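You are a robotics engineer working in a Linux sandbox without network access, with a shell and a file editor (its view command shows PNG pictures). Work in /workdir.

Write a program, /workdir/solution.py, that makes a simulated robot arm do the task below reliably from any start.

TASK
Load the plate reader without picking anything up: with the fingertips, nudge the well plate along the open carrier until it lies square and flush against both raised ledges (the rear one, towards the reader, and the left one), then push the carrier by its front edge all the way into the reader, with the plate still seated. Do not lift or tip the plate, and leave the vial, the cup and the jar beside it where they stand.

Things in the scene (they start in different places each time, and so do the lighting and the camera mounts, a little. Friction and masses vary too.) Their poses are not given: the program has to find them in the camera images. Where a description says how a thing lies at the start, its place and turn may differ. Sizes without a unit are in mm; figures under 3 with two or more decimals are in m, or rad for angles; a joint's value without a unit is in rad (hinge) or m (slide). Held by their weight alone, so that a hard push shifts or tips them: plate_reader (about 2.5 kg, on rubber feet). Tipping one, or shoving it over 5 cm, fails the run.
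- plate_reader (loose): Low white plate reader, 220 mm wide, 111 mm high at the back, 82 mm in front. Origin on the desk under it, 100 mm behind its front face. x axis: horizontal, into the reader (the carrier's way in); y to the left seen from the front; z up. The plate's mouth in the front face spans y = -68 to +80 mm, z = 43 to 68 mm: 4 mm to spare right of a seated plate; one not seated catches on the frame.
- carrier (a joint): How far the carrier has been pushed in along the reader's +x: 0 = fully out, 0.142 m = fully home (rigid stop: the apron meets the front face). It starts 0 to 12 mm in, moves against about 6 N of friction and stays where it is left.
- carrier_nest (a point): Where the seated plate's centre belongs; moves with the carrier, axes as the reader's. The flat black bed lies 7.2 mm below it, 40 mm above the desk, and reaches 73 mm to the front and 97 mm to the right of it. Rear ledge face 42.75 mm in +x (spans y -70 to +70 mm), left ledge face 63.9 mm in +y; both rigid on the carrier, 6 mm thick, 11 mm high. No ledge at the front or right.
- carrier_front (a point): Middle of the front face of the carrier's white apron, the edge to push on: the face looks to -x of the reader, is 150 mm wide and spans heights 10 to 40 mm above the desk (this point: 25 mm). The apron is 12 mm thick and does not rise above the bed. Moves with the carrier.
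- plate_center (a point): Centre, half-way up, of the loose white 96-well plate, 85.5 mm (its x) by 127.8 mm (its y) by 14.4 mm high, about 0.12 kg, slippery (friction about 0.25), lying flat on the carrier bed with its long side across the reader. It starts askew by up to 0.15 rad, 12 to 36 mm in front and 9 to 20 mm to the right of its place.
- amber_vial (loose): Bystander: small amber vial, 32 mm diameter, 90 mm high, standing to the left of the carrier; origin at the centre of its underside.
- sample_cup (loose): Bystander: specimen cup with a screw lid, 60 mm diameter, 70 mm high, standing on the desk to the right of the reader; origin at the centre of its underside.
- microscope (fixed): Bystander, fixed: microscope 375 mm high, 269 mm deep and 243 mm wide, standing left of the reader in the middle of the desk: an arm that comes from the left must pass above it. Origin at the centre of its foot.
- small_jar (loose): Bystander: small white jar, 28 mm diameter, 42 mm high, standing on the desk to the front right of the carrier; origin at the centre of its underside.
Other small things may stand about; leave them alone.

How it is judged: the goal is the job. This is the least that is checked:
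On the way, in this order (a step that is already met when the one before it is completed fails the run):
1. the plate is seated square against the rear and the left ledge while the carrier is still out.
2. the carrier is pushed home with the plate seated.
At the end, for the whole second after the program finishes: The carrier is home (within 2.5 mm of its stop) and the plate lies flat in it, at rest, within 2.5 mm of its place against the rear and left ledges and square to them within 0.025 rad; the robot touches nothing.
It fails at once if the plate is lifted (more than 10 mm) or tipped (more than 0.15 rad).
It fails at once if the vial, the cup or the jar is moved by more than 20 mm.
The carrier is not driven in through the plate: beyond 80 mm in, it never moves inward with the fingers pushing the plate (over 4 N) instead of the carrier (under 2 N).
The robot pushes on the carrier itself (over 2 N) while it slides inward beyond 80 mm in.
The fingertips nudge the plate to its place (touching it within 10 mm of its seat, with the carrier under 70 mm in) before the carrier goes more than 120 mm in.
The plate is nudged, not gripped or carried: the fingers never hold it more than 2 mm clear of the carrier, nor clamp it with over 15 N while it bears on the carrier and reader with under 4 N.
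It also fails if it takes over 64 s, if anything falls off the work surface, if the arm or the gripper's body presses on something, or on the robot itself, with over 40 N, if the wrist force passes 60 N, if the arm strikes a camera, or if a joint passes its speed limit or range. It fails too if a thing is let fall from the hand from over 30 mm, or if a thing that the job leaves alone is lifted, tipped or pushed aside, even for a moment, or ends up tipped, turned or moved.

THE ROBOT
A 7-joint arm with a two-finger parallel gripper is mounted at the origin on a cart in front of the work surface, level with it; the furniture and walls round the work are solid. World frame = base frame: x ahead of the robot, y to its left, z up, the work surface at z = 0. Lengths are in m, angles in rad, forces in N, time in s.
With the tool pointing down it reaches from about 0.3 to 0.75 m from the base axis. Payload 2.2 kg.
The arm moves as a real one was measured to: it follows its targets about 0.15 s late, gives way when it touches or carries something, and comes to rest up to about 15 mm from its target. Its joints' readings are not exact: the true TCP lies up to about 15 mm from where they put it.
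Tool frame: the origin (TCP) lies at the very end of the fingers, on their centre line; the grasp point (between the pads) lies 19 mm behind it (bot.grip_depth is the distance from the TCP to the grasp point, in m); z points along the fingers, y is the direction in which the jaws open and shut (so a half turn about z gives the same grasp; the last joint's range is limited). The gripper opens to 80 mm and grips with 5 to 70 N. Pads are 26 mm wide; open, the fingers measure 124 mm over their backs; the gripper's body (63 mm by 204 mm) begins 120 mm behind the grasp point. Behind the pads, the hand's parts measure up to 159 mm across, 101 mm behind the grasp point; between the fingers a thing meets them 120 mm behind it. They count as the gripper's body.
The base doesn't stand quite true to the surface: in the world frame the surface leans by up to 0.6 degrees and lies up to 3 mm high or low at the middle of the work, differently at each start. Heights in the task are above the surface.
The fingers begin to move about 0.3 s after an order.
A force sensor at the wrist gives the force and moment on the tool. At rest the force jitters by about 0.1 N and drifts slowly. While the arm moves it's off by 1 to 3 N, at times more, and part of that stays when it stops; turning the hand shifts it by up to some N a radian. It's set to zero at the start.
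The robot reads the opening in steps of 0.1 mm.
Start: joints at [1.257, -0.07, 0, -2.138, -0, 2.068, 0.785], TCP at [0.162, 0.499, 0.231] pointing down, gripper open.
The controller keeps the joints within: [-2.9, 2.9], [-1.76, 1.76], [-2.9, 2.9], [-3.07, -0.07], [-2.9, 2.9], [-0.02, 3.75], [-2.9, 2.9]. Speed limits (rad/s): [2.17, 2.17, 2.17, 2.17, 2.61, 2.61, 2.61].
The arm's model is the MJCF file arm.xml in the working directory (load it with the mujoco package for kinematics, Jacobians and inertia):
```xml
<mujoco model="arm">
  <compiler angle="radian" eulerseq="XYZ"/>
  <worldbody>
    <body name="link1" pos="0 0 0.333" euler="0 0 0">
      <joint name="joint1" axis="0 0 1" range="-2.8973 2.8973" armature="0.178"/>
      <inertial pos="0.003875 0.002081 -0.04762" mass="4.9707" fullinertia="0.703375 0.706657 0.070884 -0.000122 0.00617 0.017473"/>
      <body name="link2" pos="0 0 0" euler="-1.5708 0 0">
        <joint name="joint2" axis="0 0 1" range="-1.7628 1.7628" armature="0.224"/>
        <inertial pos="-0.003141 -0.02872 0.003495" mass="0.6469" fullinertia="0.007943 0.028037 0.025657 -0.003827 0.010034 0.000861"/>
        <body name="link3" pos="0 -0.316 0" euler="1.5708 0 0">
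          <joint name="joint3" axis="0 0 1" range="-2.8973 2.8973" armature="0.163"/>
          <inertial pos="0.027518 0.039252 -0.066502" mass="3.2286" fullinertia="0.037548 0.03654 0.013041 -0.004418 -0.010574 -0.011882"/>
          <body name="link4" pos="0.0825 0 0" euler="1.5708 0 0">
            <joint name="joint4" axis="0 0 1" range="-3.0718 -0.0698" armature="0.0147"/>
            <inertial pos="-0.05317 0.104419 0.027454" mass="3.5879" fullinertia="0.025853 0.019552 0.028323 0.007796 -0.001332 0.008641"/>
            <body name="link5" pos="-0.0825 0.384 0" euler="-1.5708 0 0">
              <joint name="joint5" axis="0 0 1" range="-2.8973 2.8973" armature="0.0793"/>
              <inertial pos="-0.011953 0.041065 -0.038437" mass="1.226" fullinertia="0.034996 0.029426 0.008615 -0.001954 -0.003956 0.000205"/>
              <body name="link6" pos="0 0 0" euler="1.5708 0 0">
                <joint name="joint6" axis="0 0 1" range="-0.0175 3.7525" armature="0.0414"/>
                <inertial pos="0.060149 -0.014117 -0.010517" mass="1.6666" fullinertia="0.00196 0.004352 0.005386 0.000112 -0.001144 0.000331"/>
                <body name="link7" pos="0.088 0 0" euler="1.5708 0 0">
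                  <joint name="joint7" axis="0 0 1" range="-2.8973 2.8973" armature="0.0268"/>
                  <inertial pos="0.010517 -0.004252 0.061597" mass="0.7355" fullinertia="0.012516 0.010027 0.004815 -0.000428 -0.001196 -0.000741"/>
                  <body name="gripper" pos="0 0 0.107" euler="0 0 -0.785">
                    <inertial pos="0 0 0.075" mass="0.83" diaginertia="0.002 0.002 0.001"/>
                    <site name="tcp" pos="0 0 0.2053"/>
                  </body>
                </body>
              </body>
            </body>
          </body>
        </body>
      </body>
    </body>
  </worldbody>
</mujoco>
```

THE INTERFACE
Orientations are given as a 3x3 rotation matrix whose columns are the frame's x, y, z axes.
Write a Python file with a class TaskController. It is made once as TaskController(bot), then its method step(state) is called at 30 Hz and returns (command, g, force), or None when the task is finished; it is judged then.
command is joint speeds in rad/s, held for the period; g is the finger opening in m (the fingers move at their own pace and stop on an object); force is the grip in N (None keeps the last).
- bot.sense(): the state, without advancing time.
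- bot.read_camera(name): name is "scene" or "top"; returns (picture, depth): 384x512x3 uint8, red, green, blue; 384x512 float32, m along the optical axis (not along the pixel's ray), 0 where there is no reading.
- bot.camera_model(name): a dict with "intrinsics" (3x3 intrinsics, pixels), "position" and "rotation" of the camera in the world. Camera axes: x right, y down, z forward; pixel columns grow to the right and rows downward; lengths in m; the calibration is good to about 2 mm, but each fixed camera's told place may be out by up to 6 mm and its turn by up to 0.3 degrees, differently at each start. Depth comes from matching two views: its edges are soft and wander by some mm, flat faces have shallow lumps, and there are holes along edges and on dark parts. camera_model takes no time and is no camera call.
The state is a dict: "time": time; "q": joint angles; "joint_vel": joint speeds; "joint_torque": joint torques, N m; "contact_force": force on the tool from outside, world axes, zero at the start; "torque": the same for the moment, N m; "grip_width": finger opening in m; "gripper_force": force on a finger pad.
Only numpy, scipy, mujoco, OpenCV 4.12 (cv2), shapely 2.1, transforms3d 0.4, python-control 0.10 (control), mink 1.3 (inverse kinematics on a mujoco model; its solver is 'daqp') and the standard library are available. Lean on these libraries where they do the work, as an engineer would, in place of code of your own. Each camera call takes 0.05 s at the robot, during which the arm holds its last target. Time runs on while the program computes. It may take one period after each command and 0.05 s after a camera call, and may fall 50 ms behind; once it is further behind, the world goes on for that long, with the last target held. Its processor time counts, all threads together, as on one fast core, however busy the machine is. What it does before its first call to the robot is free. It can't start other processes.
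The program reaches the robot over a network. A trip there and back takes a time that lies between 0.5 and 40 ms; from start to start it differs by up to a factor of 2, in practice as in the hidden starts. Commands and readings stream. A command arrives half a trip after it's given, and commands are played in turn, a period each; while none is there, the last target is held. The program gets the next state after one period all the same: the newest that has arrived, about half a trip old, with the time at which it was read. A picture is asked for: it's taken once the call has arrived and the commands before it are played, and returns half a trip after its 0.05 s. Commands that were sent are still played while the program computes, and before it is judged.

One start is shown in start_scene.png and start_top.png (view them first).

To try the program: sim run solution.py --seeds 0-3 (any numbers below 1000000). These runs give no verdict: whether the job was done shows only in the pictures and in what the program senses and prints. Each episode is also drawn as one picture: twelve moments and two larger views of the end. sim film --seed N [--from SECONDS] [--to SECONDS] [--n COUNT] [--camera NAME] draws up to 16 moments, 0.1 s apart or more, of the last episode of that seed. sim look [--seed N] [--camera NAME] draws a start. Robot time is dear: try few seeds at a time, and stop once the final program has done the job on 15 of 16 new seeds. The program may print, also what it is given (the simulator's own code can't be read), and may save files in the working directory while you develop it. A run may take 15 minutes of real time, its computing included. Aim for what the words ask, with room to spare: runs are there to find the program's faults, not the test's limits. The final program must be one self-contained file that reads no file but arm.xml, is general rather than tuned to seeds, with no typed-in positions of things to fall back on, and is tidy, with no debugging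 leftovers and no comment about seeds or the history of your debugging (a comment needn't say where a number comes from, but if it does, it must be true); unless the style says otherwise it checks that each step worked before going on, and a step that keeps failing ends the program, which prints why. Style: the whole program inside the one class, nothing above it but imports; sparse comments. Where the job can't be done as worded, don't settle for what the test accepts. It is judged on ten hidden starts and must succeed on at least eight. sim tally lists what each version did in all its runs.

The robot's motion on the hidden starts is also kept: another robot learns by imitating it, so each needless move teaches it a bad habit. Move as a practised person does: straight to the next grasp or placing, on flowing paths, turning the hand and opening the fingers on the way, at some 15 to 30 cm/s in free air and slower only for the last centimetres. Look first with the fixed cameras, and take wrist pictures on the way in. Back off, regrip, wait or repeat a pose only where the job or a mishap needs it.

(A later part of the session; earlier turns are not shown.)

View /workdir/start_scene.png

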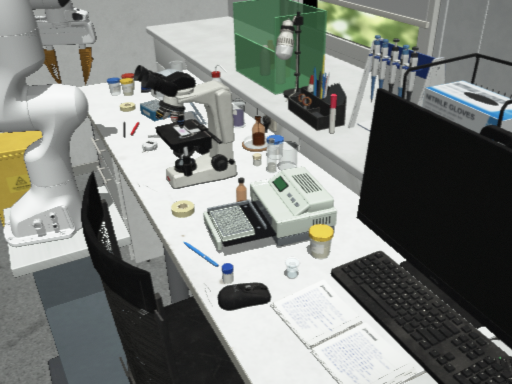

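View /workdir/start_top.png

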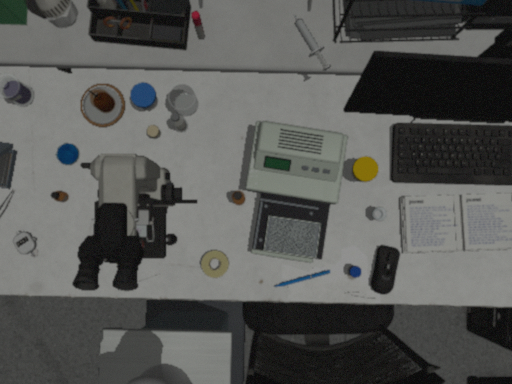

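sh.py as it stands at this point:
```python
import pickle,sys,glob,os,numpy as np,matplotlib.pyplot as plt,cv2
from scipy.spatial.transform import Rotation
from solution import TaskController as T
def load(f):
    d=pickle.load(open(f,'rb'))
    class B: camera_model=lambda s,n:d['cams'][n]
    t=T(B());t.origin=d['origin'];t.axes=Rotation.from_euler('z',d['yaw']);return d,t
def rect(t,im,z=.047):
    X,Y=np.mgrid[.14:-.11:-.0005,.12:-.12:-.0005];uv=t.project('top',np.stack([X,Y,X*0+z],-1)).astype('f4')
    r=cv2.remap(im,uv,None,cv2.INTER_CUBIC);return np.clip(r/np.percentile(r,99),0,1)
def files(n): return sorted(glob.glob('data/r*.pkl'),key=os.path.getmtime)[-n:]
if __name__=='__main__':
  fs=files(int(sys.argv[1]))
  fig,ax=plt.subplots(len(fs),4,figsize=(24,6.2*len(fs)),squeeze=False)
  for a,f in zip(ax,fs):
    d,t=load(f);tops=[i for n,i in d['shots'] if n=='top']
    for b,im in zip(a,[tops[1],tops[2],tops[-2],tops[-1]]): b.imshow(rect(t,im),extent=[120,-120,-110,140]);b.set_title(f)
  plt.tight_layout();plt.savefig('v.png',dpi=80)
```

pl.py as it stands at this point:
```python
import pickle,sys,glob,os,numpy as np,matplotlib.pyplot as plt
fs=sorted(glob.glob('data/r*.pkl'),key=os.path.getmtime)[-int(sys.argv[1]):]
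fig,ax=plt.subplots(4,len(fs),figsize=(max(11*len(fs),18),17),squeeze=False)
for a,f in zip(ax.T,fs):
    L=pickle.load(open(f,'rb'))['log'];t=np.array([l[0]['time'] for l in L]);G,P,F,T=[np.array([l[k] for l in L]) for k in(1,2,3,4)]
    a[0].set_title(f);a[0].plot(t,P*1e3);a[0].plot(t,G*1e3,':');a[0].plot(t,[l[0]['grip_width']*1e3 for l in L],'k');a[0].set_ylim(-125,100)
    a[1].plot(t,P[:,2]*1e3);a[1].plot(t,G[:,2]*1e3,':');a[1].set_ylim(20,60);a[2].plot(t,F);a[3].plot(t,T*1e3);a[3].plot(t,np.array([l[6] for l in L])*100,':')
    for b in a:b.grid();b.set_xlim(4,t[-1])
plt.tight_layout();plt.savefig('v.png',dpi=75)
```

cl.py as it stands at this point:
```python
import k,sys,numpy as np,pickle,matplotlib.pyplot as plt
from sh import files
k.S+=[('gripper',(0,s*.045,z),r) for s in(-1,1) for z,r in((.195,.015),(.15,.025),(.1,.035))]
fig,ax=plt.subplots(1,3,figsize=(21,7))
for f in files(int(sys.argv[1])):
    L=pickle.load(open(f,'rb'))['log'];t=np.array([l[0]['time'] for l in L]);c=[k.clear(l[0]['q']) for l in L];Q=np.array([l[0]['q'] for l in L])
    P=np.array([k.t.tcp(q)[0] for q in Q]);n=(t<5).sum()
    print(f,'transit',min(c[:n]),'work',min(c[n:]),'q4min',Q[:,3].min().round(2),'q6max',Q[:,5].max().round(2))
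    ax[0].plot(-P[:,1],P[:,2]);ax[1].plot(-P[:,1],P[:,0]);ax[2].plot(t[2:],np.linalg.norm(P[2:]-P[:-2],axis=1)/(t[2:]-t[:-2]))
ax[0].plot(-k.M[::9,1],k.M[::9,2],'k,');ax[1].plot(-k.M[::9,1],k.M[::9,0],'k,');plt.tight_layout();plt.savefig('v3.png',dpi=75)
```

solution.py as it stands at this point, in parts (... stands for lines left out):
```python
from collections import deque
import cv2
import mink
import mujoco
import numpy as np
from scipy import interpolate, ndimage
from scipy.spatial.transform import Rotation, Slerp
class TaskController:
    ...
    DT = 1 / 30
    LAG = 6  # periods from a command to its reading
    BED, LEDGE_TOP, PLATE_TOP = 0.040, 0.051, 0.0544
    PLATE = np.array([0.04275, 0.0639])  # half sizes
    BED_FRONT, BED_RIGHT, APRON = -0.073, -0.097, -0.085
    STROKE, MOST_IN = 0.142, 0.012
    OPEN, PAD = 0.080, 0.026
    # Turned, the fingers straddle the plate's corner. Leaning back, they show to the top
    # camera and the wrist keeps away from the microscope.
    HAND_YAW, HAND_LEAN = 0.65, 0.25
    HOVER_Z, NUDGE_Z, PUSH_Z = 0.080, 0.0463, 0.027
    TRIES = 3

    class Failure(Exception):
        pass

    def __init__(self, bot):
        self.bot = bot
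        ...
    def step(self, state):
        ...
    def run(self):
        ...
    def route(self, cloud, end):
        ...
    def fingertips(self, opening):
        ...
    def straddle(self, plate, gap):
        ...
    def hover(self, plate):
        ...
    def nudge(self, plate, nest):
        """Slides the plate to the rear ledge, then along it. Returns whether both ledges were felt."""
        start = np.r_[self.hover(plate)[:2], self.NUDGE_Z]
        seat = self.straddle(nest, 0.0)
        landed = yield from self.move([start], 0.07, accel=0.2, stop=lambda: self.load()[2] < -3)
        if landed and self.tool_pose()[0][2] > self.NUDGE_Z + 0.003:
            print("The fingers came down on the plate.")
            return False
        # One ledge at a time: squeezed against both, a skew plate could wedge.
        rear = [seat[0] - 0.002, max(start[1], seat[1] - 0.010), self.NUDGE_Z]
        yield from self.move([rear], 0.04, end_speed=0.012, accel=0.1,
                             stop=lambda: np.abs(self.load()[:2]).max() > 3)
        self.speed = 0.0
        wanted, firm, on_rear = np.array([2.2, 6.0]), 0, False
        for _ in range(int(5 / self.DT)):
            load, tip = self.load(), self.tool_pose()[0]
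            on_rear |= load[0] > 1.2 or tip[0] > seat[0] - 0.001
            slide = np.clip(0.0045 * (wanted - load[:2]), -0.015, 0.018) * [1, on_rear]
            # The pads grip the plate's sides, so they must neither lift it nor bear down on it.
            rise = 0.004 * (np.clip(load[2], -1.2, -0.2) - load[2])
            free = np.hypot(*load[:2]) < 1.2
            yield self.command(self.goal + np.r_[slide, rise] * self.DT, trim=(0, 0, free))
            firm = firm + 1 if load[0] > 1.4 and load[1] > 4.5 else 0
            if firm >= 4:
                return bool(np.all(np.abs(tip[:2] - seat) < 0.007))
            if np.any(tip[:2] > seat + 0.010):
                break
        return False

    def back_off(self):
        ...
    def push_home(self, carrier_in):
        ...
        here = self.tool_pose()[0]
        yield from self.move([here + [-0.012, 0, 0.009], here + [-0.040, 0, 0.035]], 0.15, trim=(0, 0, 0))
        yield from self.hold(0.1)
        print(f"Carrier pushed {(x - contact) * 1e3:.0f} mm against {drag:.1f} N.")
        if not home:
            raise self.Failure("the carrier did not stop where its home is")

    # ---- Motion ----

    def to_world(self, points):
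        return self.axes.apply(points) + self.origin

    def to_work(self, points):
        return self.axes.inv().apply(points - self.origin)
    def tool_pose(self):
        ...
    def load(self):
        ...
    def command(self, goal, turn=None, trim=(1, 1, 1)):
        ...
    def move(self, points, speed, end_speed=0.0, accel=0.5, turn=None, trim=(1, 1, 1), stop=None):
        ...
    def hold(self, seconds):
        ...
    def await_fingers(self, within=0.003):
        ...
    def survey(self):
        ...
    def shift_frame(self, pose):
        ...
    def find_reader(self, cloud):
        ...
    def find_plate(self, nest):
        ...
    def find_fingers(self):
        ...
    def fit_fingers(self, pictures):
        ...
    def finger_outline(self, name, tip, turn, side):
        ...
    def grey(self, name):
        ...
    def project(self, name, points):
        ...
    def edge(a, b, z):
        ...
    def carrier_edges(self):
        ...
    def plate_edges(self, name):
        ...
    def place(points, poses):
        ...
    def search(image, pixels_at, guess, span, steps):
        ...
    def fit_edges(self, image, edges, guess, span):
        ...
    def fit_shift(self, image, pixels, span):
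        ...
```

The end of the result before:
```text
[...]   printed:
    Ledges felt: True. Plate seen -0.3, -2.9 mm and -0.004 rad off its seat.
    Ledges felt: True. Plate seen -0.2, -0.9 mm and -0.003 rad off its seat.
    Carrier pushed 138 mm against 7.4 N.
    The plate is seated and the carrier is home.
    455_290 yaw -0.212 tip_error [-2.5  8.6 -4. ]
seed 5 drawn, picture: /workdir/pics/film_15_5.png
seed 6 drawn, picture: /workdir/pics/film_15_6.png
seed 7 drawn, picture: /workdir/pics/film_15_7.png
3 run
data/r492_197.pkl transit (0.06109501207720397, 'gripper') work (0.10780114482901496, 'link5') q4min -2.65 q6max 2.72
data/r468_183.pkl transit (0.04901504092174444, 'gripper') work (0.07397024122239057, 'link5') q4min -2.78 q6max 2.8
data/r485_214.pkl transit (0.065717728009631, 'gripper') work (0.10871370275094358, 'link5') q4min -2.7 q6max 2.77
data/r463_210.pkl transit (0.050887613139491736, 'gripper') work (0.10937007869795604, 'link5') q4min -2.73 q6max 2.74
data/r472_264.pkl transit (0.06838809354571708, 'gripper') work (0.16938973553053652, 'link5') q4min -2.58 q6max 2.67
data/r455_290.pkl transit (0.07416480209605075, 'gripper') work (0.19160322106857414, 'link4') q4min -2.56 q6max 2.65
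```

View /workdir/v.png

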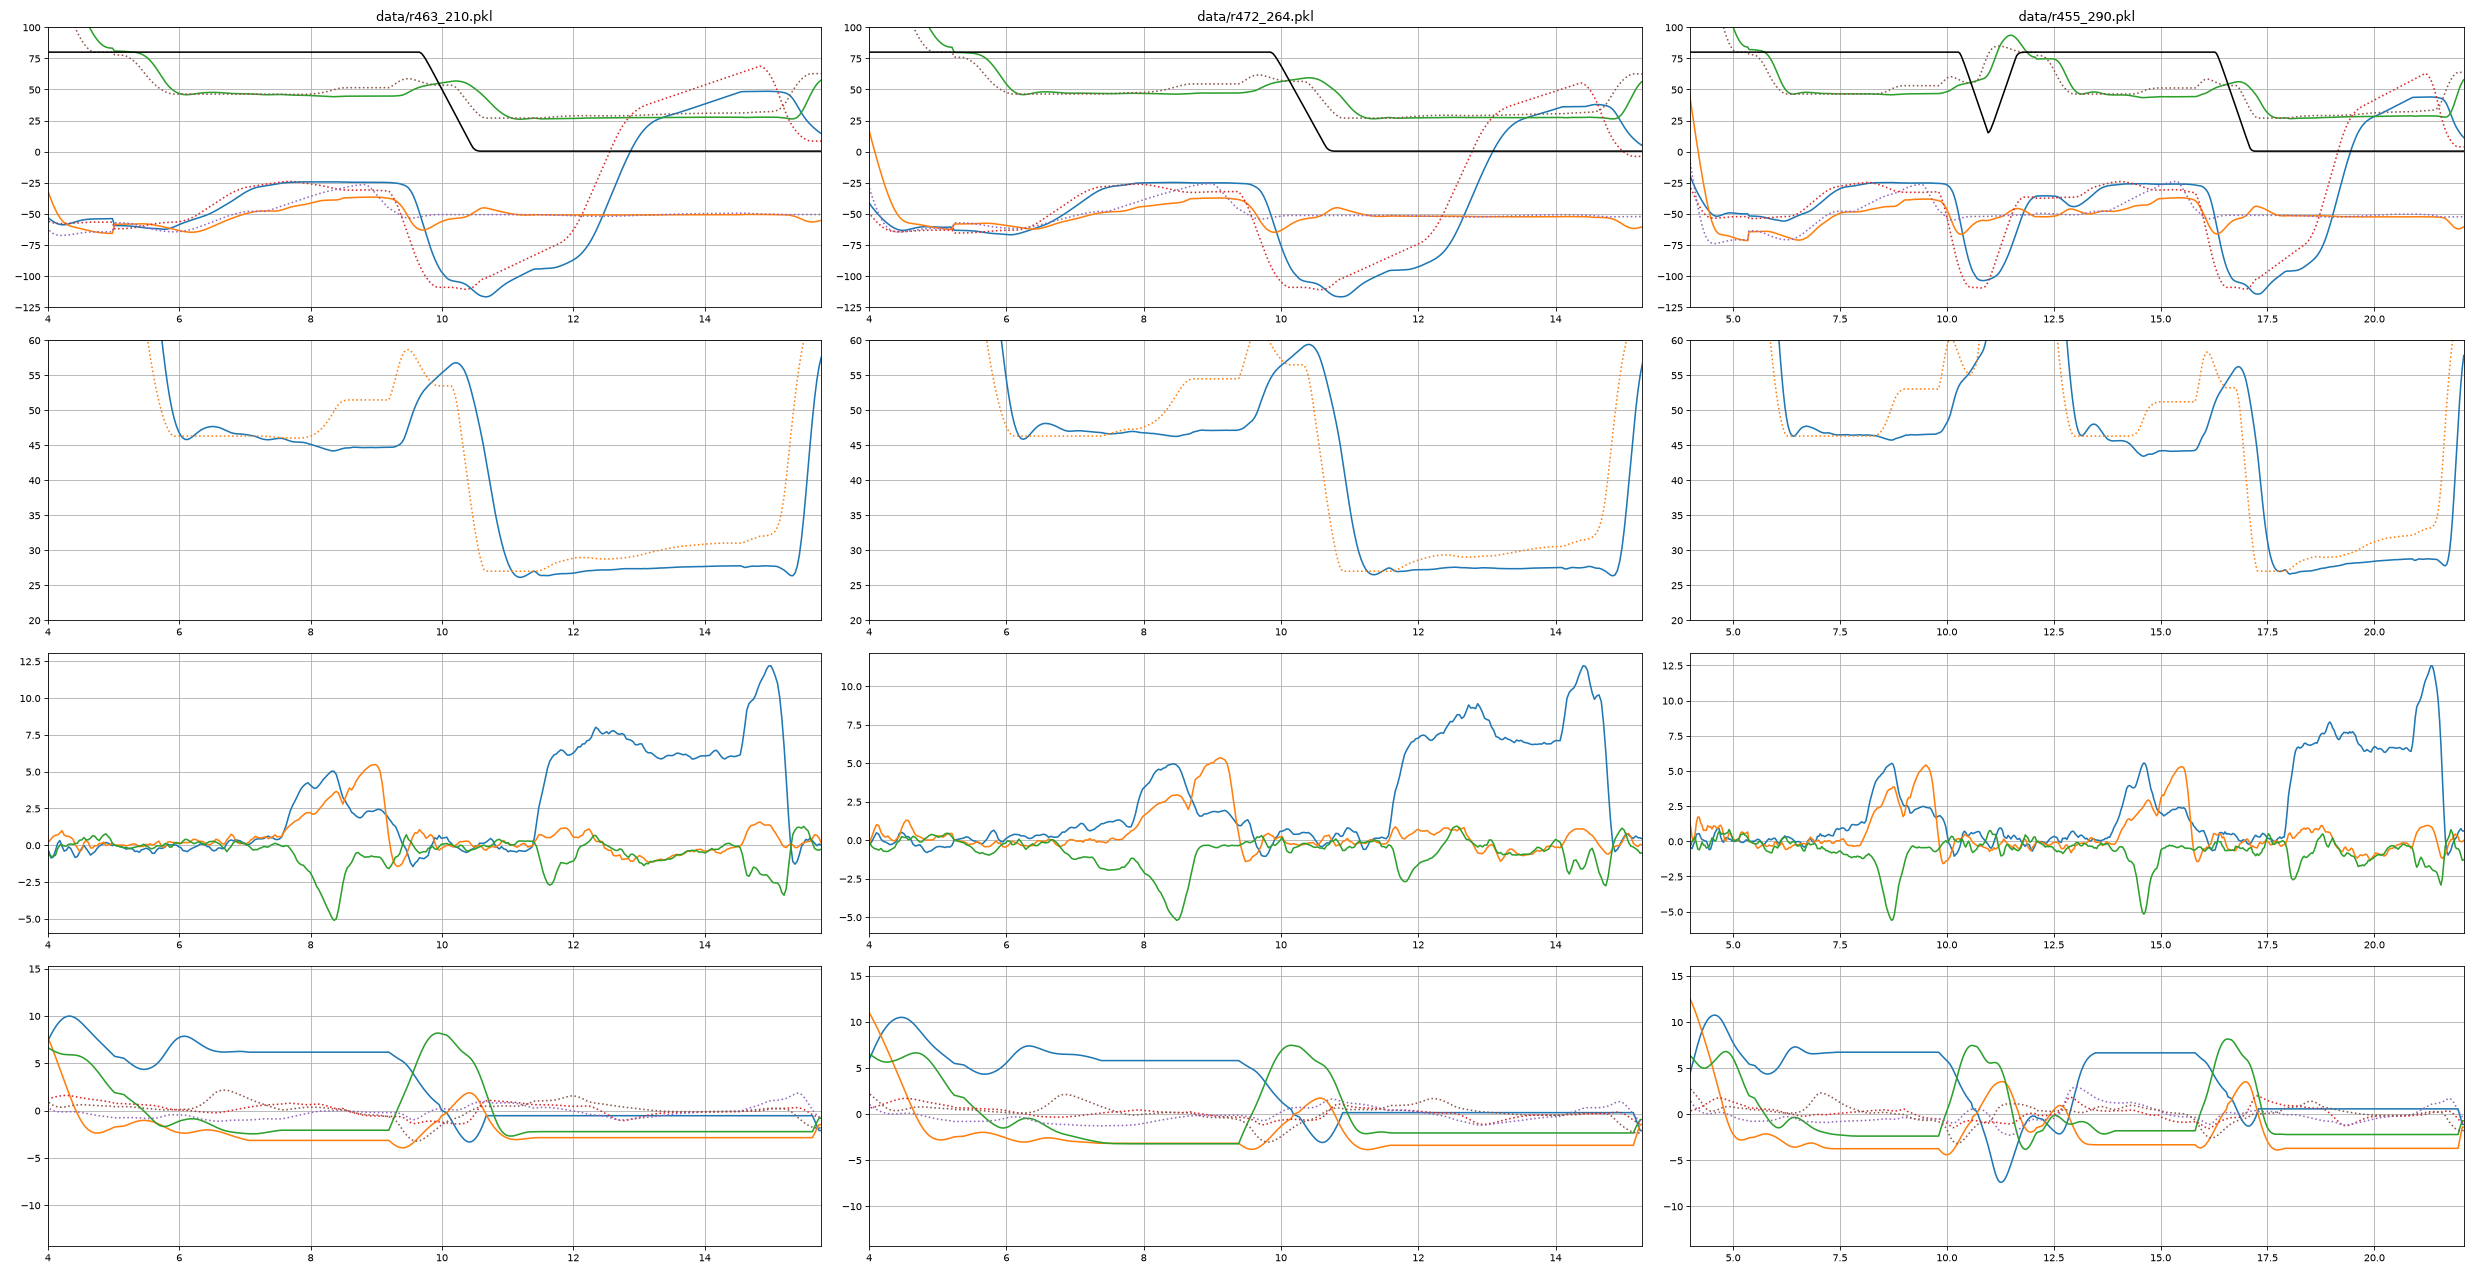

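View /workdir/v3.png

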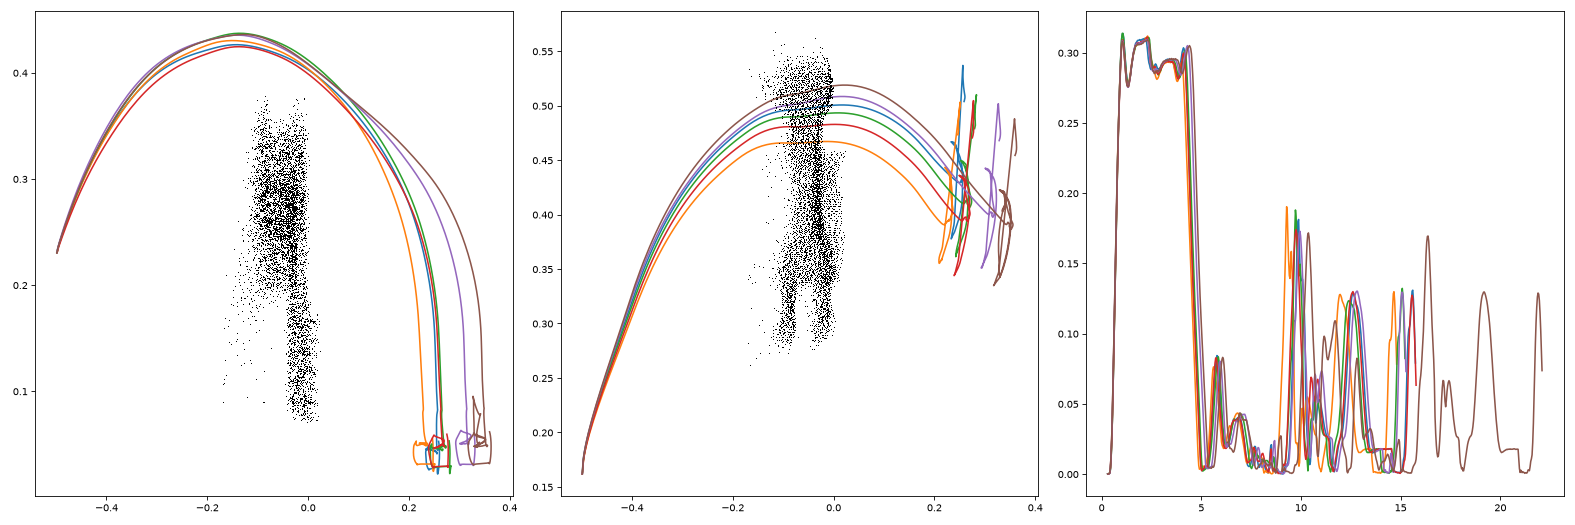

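```bash
cd /workdir; cat > mv.py <<'E'
from sh import *
def moved(t,a,b,box,z):
    X,Y=np.mgrid[box[0]:box[1]:.001,box[2]:box[3]:.001];uv=t.project('top',np.stack([X,Y,X*0+z],-1)).astype('f4')
    A,B=[cv2.remap(i.mean(2).astype('f4'),uv,None,cv2.INTER_CUBIC) for i in(a,b)]
    c,W=cv2.findTransformECC(A,B,np.eye(2,3,dtype='f4'),cv2.MOTION_EUCLIDEAN)
    m=np.array(A.shape[::-1])/2;return (W@np.r_[m,1]-m)[::-1].round(2),W[1,0].round(4)
if __name__=='__main__':
  for f in files(int(sys.argv[1])):
    d,t=load(f);tops=[i for n,i in d['shots'] if n=='top'];print(f,'reader moved',moved(t,tops[0],tops[-1],(.11,.22,-.1,.1),.1))
E
python mv.py 8; cat > rel.py <<'E'
from sh import *
fs=files(int(sys.argv[1]));fig,ax=plt.subplots(2,len(fs),figsize=(7*len(fs),12))
for a,f in zip(ax.T,fs):
    L=pickle.load(open(f,'rb'))['log'];t=np.array([l[0]['time'] for l in L]);G,P,F,T=[np.array([l[k] for l in L]) for k in(1,2,3,4)]
    i=np.argmax((F[:,1]>4.5)&(t>6))+3;s=slice(i-12,i+26)
    a[0].set_title(f);a[0].plot(t[s],(P[s]-P[i])*1e3,'.-');a[0].set_prop_cycle(None);a[0].plot(t[s],(G[s]+T[s]-G[i]-T[i])*1e3,':');a[0].set_ylim(-25,10);a[1].plot(t[s],F[s],'.-');a[0].grid();a[1].grid()
plt.tight_layout();plt.savefig('v.png',dpi=70)
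E
python rel.py 3
```

View /workdir/v.png

```text
data/r459_289.pkl reader moved (array([0.03, 0.01]), np.float32(-0.0))
data/r478_231.pkl reader moved (array([0.02, 0.03]), np.float32(-0.0005))
data/r492_197.pkl reader moved (array([0.04, 0.02]), np.float32(-0.0))
data/r468_183.pkl reader moved (array([ 0.05, -0.02]), np.float32(-0.0))
data/r485_214.pkl reader moved (array([ 0.05, -0.01]), np.float32(-1e-04))
data/r463_210.pkl reader moved (array([ 0.03, -0.04]), np.float32(-0.0004))
data/r472_264.pkl reader moved (array([1.66, 0.33]), np.float32(-0.0062))
data/r455_290.pkl reader moved (array([ 0.04, -0.02]), np.float32(0.0002))
```

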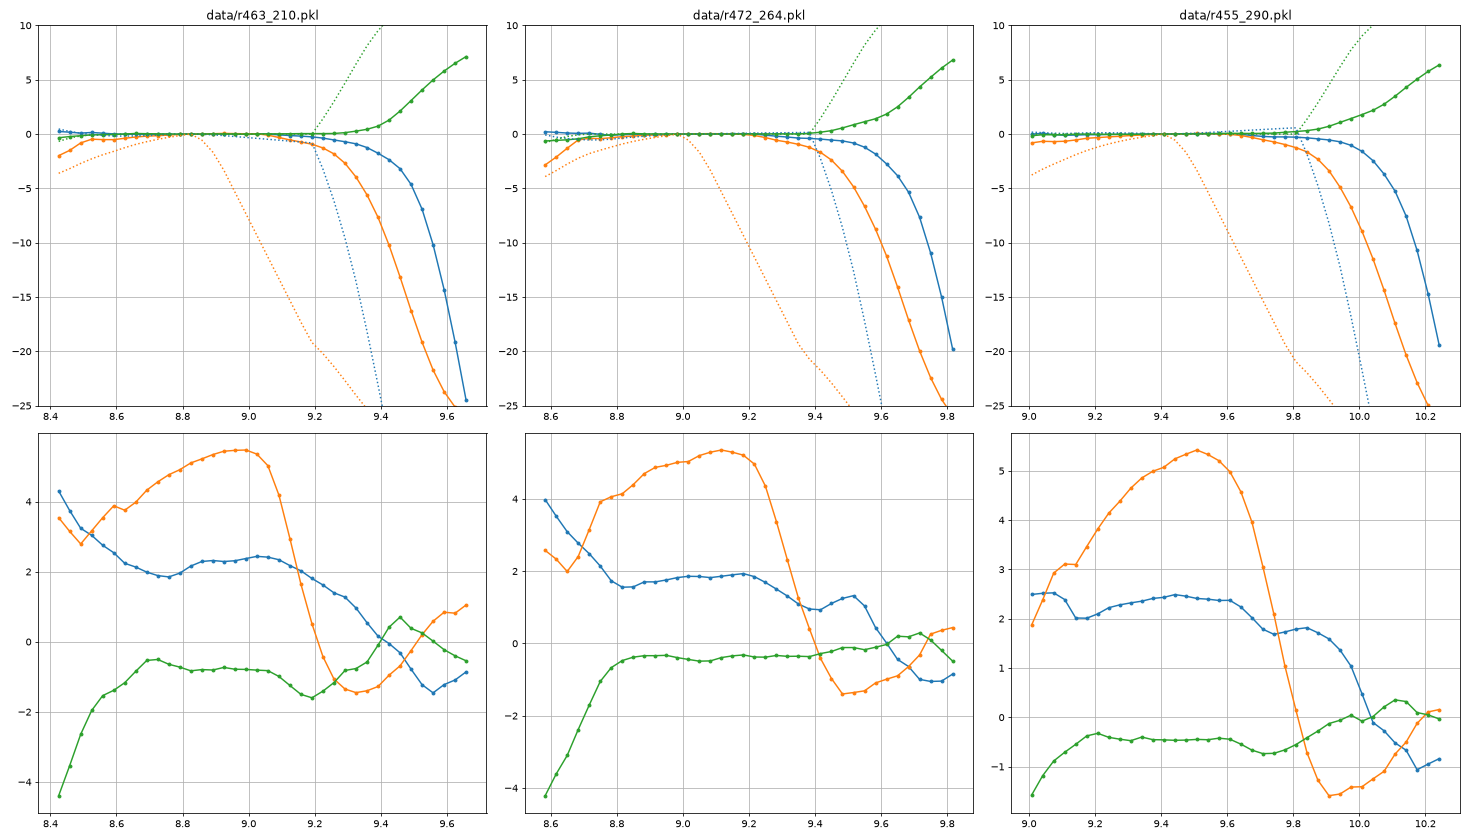

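```bash
cd /workdir; python - <<'E'
s=open('solution.py').read()
a=s.index("        wanted, firm, on_rear ="); b=s.index("    # ---- Motion")
s=s[:a]+'''        firm, near_rear, on_rear = 0, False, False
        for _ in range(int(5 / self.DT)):
            load, tip = self.load(), self.tool_pose()[0]
            # A ledge is felt when the load is more than friction could explain.
            needed = [1.0, 3.3] + 0.4 * (np.abs(load[[1, 0]]) + abs(load[2]))
            on_rear |= load[0] > needed[0]
            near_rear |= on_rear or tip[0] > seat[0] - 0.001
            firm = firm + 1 if on_rear and load[0] > 1.2 and load[1] > needed[1] else 0
            if firm >= 4:
                return bool(np.all(np.abs(tip[:2] - seat) < 0.007))
            if np.any(tip[:2] > seat + 0.010):
                break
            wanted = [2.2 if on_rear else max(2.2, needed[0] + 0.8), 6.0]
            slide = np.clip(0.0045 * (wanted - load[:2]), -0.015, 0.018) * [1, near_rear]
            # The pads stick to the plate's sides, so they must neither lift it nor bear down on it.
            rise = 0.005 * (np.clip(load[2], -1.0, -0.2) - load[2])
            free = np.hypot(*load[:2]) < 1.2
            yield self.command(self.goal + np.r_[slide, rise] * self.DT, trim=(0, 0, free))
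        return False

    def back_off(self):
        """Draws back to ahead of the apron, shutting the fingers once they clear the plate."""
        here = self.tool_pose()[0]
        # Both fingers let go together: one still pressing would drag the plate along.
        slack = self.goal - np.r_[np.clip(self.load()[:2], 0, 7) * self.GIVE, 0]
        clear = slack + [-0.010, -0.009, 0.002]
        yield from self.move([slack, clear], 0.06, end_speed=0.06, trim=(0, 0, 0))
        self.sent.extend([(self.goal, self.turn)] * self.LAG)
        end = [min(here[0] - 0.05, self.APRON - 0.024), here[1] - 0.012, max(clear[2], here[2] + 0.006)]
        for speeds in self.move([end], 0.15, trim=(0.3, 0.3, 1)):
            if self.goal[0] < here[0] - 0.028:
                self.grip = 0.0
            yield speeds

    def push_home(self, carrier_in):
        out = self.APRON - self.fingertips(0.0)[0, 0] - 0.002  # TCP x at the fully drawn-out apron
        contact = out + carrier_in
        earliest = out + self.STROKE - self.MOST_IN - 0.005
        latest = out + self.STROKE + 0.008
        yield from self.await_fingers(0.035)
        way = [[self.goal[0], self.PUSH_Y - 0.005, self.PUSH_Z + 0.008],
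               [contact - 0.007, self.PUSH_Y, self.PUSH_Z]]
        if (yield from self.move(way, 0.08, end_speed=0.025, stop=lambda: self.load()[2] < -4)):
            raise self.Failure("the fingers met something in front of the apron")

        track, drags, drag, home = deque(maxlen=4), [], 9.0, False
        for _ in range(int(10 / self.DT)):
            x, load = self.tool_pose()[0][0], self.load()
            track.append(x)
            if contact + 0.02 < x < earliest:
                drags.append(load[0])
                drag = np.median(drags)
            # The reader slides at little more than the carrier's drag, so the stop is told by the stall.
            stalled = x - track[0] < 0.0005
            home = earliest < x < latest and load[0] > drag + (0.7 if stalled else 2.5)
            if home or load[0] > drag + 5 or x > latest:
                break
            # Start and stop gently, or the plate slips off its ledges.
            wanted = 0.025 if x < contact + 0.003 else np.clip(2.0 * (earliest - x), 0.016, 0.12)
            self.speed = min(wanted, self.speed + 0.25 * self.DT)
            touching = load[0] > 2
            sideways = -0.002 * load[1:] * touching
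            yield self.command(self.goal + np.r_[self.speed, sideways] * self.DT,
                               trim=(0, not touching, not touching))
        self.speed = 0.0
        here = self.tool_pose()[0]
        away = [here + [-0.012, 0, 0.009], here + [-0.040, 0, 0.035]]
        yield from self.move(away, 0.15, trim=(0, 0, 0))
        yield from self.hold(0.1)
        print(f"Carrier pushed {(x - contact) * 1e3:.0f} mm against {drag:.1f} N.")
        if not home:
            raise self.Failure("the carrier did not stop where its home is")

'''+s[b:]
s=s.replace("    HOVER_Z, NUDGE_Z, PUSH_Z = 0.080, 0.0463, 0.027\n","    HOVER_Z, NUDGE_Z = 0.080, 0.0463\n    PUSH_Y, PUSH_Z = -0.030, 0.027\n    GIVE = np.array([0.0027, 0.0018])  # how far the arm yields in x and y, m/N\n")
open('solution.py','w').write(s)
E
(cat solution.py; echo TOUCH=False; cat wrap.txt) > dev.py; sim run dev.py --seeds 6-8; python pl.py 3; cp v.png v2.png; python rel.py 3; python mv.py 3;python cl.py 3 | tail -3
```

View /workdir/v.png

View /workdir/v2.png

```text
seed 6: ran (16.44 s, 0.13 s of it while the program computed)
  peaks (forces smoothed over 0.04 s; joint_speed as a share of its limit): {'wrist_N': 9.42, 'joint_speed': 0.29}
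  printed:
    Ledges felt: True. Plate seen -0.3, -0.2 mm and 0.004 rad off its seat.
    Carrier pushed 131 mm against 7.3 N.
    The plate is seated and the carrier is home.
    472_264 yaw -0.172 tip_error [-2.3  4.5 -3.7]
seed 7: ran (17.34 s, 0.13 s of it while the program computed)
  peaks (forces smoothed over 0.04 s; joint_speed as a share of its limit): {'wrist_N': 9.3, 'joint_speed': 0.28}
  printed:
    Ledges felt: True. Plate seen -0.2, -1.0 mm and -0.003 rad off its seat.
    Carrier pushed 139 mm against 7.0 N.
    The plate is seated and the carrier is home.
    455_290 yaw -0.212 tip_error [-1.6  7.3 -1.6]
seed 8: ran (17.06 s, 0.12 s of it while the program computed)
  peaks (forces smoothed over 0.04 s; joint_speed as a share of its limit): {'wrist_N': 9.63, 'joint_speed': 0.3}
  printed:
    Ledges felt: True. Plate seen -0.3, -0.8 mm and 0.012 rad off its seat.
    Carrier pushed 134 mm against 7.4 N.
    The plate is seated and the carrier is home.
    435_285 yaw -0.062 tip_error [-2.4  6.3 -2.4]
seed 6 drawn, picture: /workdir/pics/film_18_6.png
seed 7 drawn, picture: /workdir/pics/film_18_7.png
seed 8 drawn, picture: /workdir/pics/film_18_8.png
3 run
data/r472_264.pkl reader moved (array([0.04, 0.02]), np.float32(-0.0003))
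data/r455_290.pkl reader moved (array([ 0.04, -0.02]), np.float32(0.0002))
data/r435_285.pkl reader moved (array([ 0.03, -0.06]), np.float32(0.0002))
data/r472_264.pkl transit (0.06838809354571708, 'gripper') work (0.14973420644021757, 'link5') q4min -2.61 q6max 2.69
data/r455_290.pkl transit (0.07416480209605075, 'gripper') work (0.17193788321261927, 'link5') q4min -2.6 q6max 2.68
data/r435_285.pkl transit (0.05885743672548037, 'gripper') work (0.1922292128705762, 'link5') q4min -2.56 q6max 2.62
```

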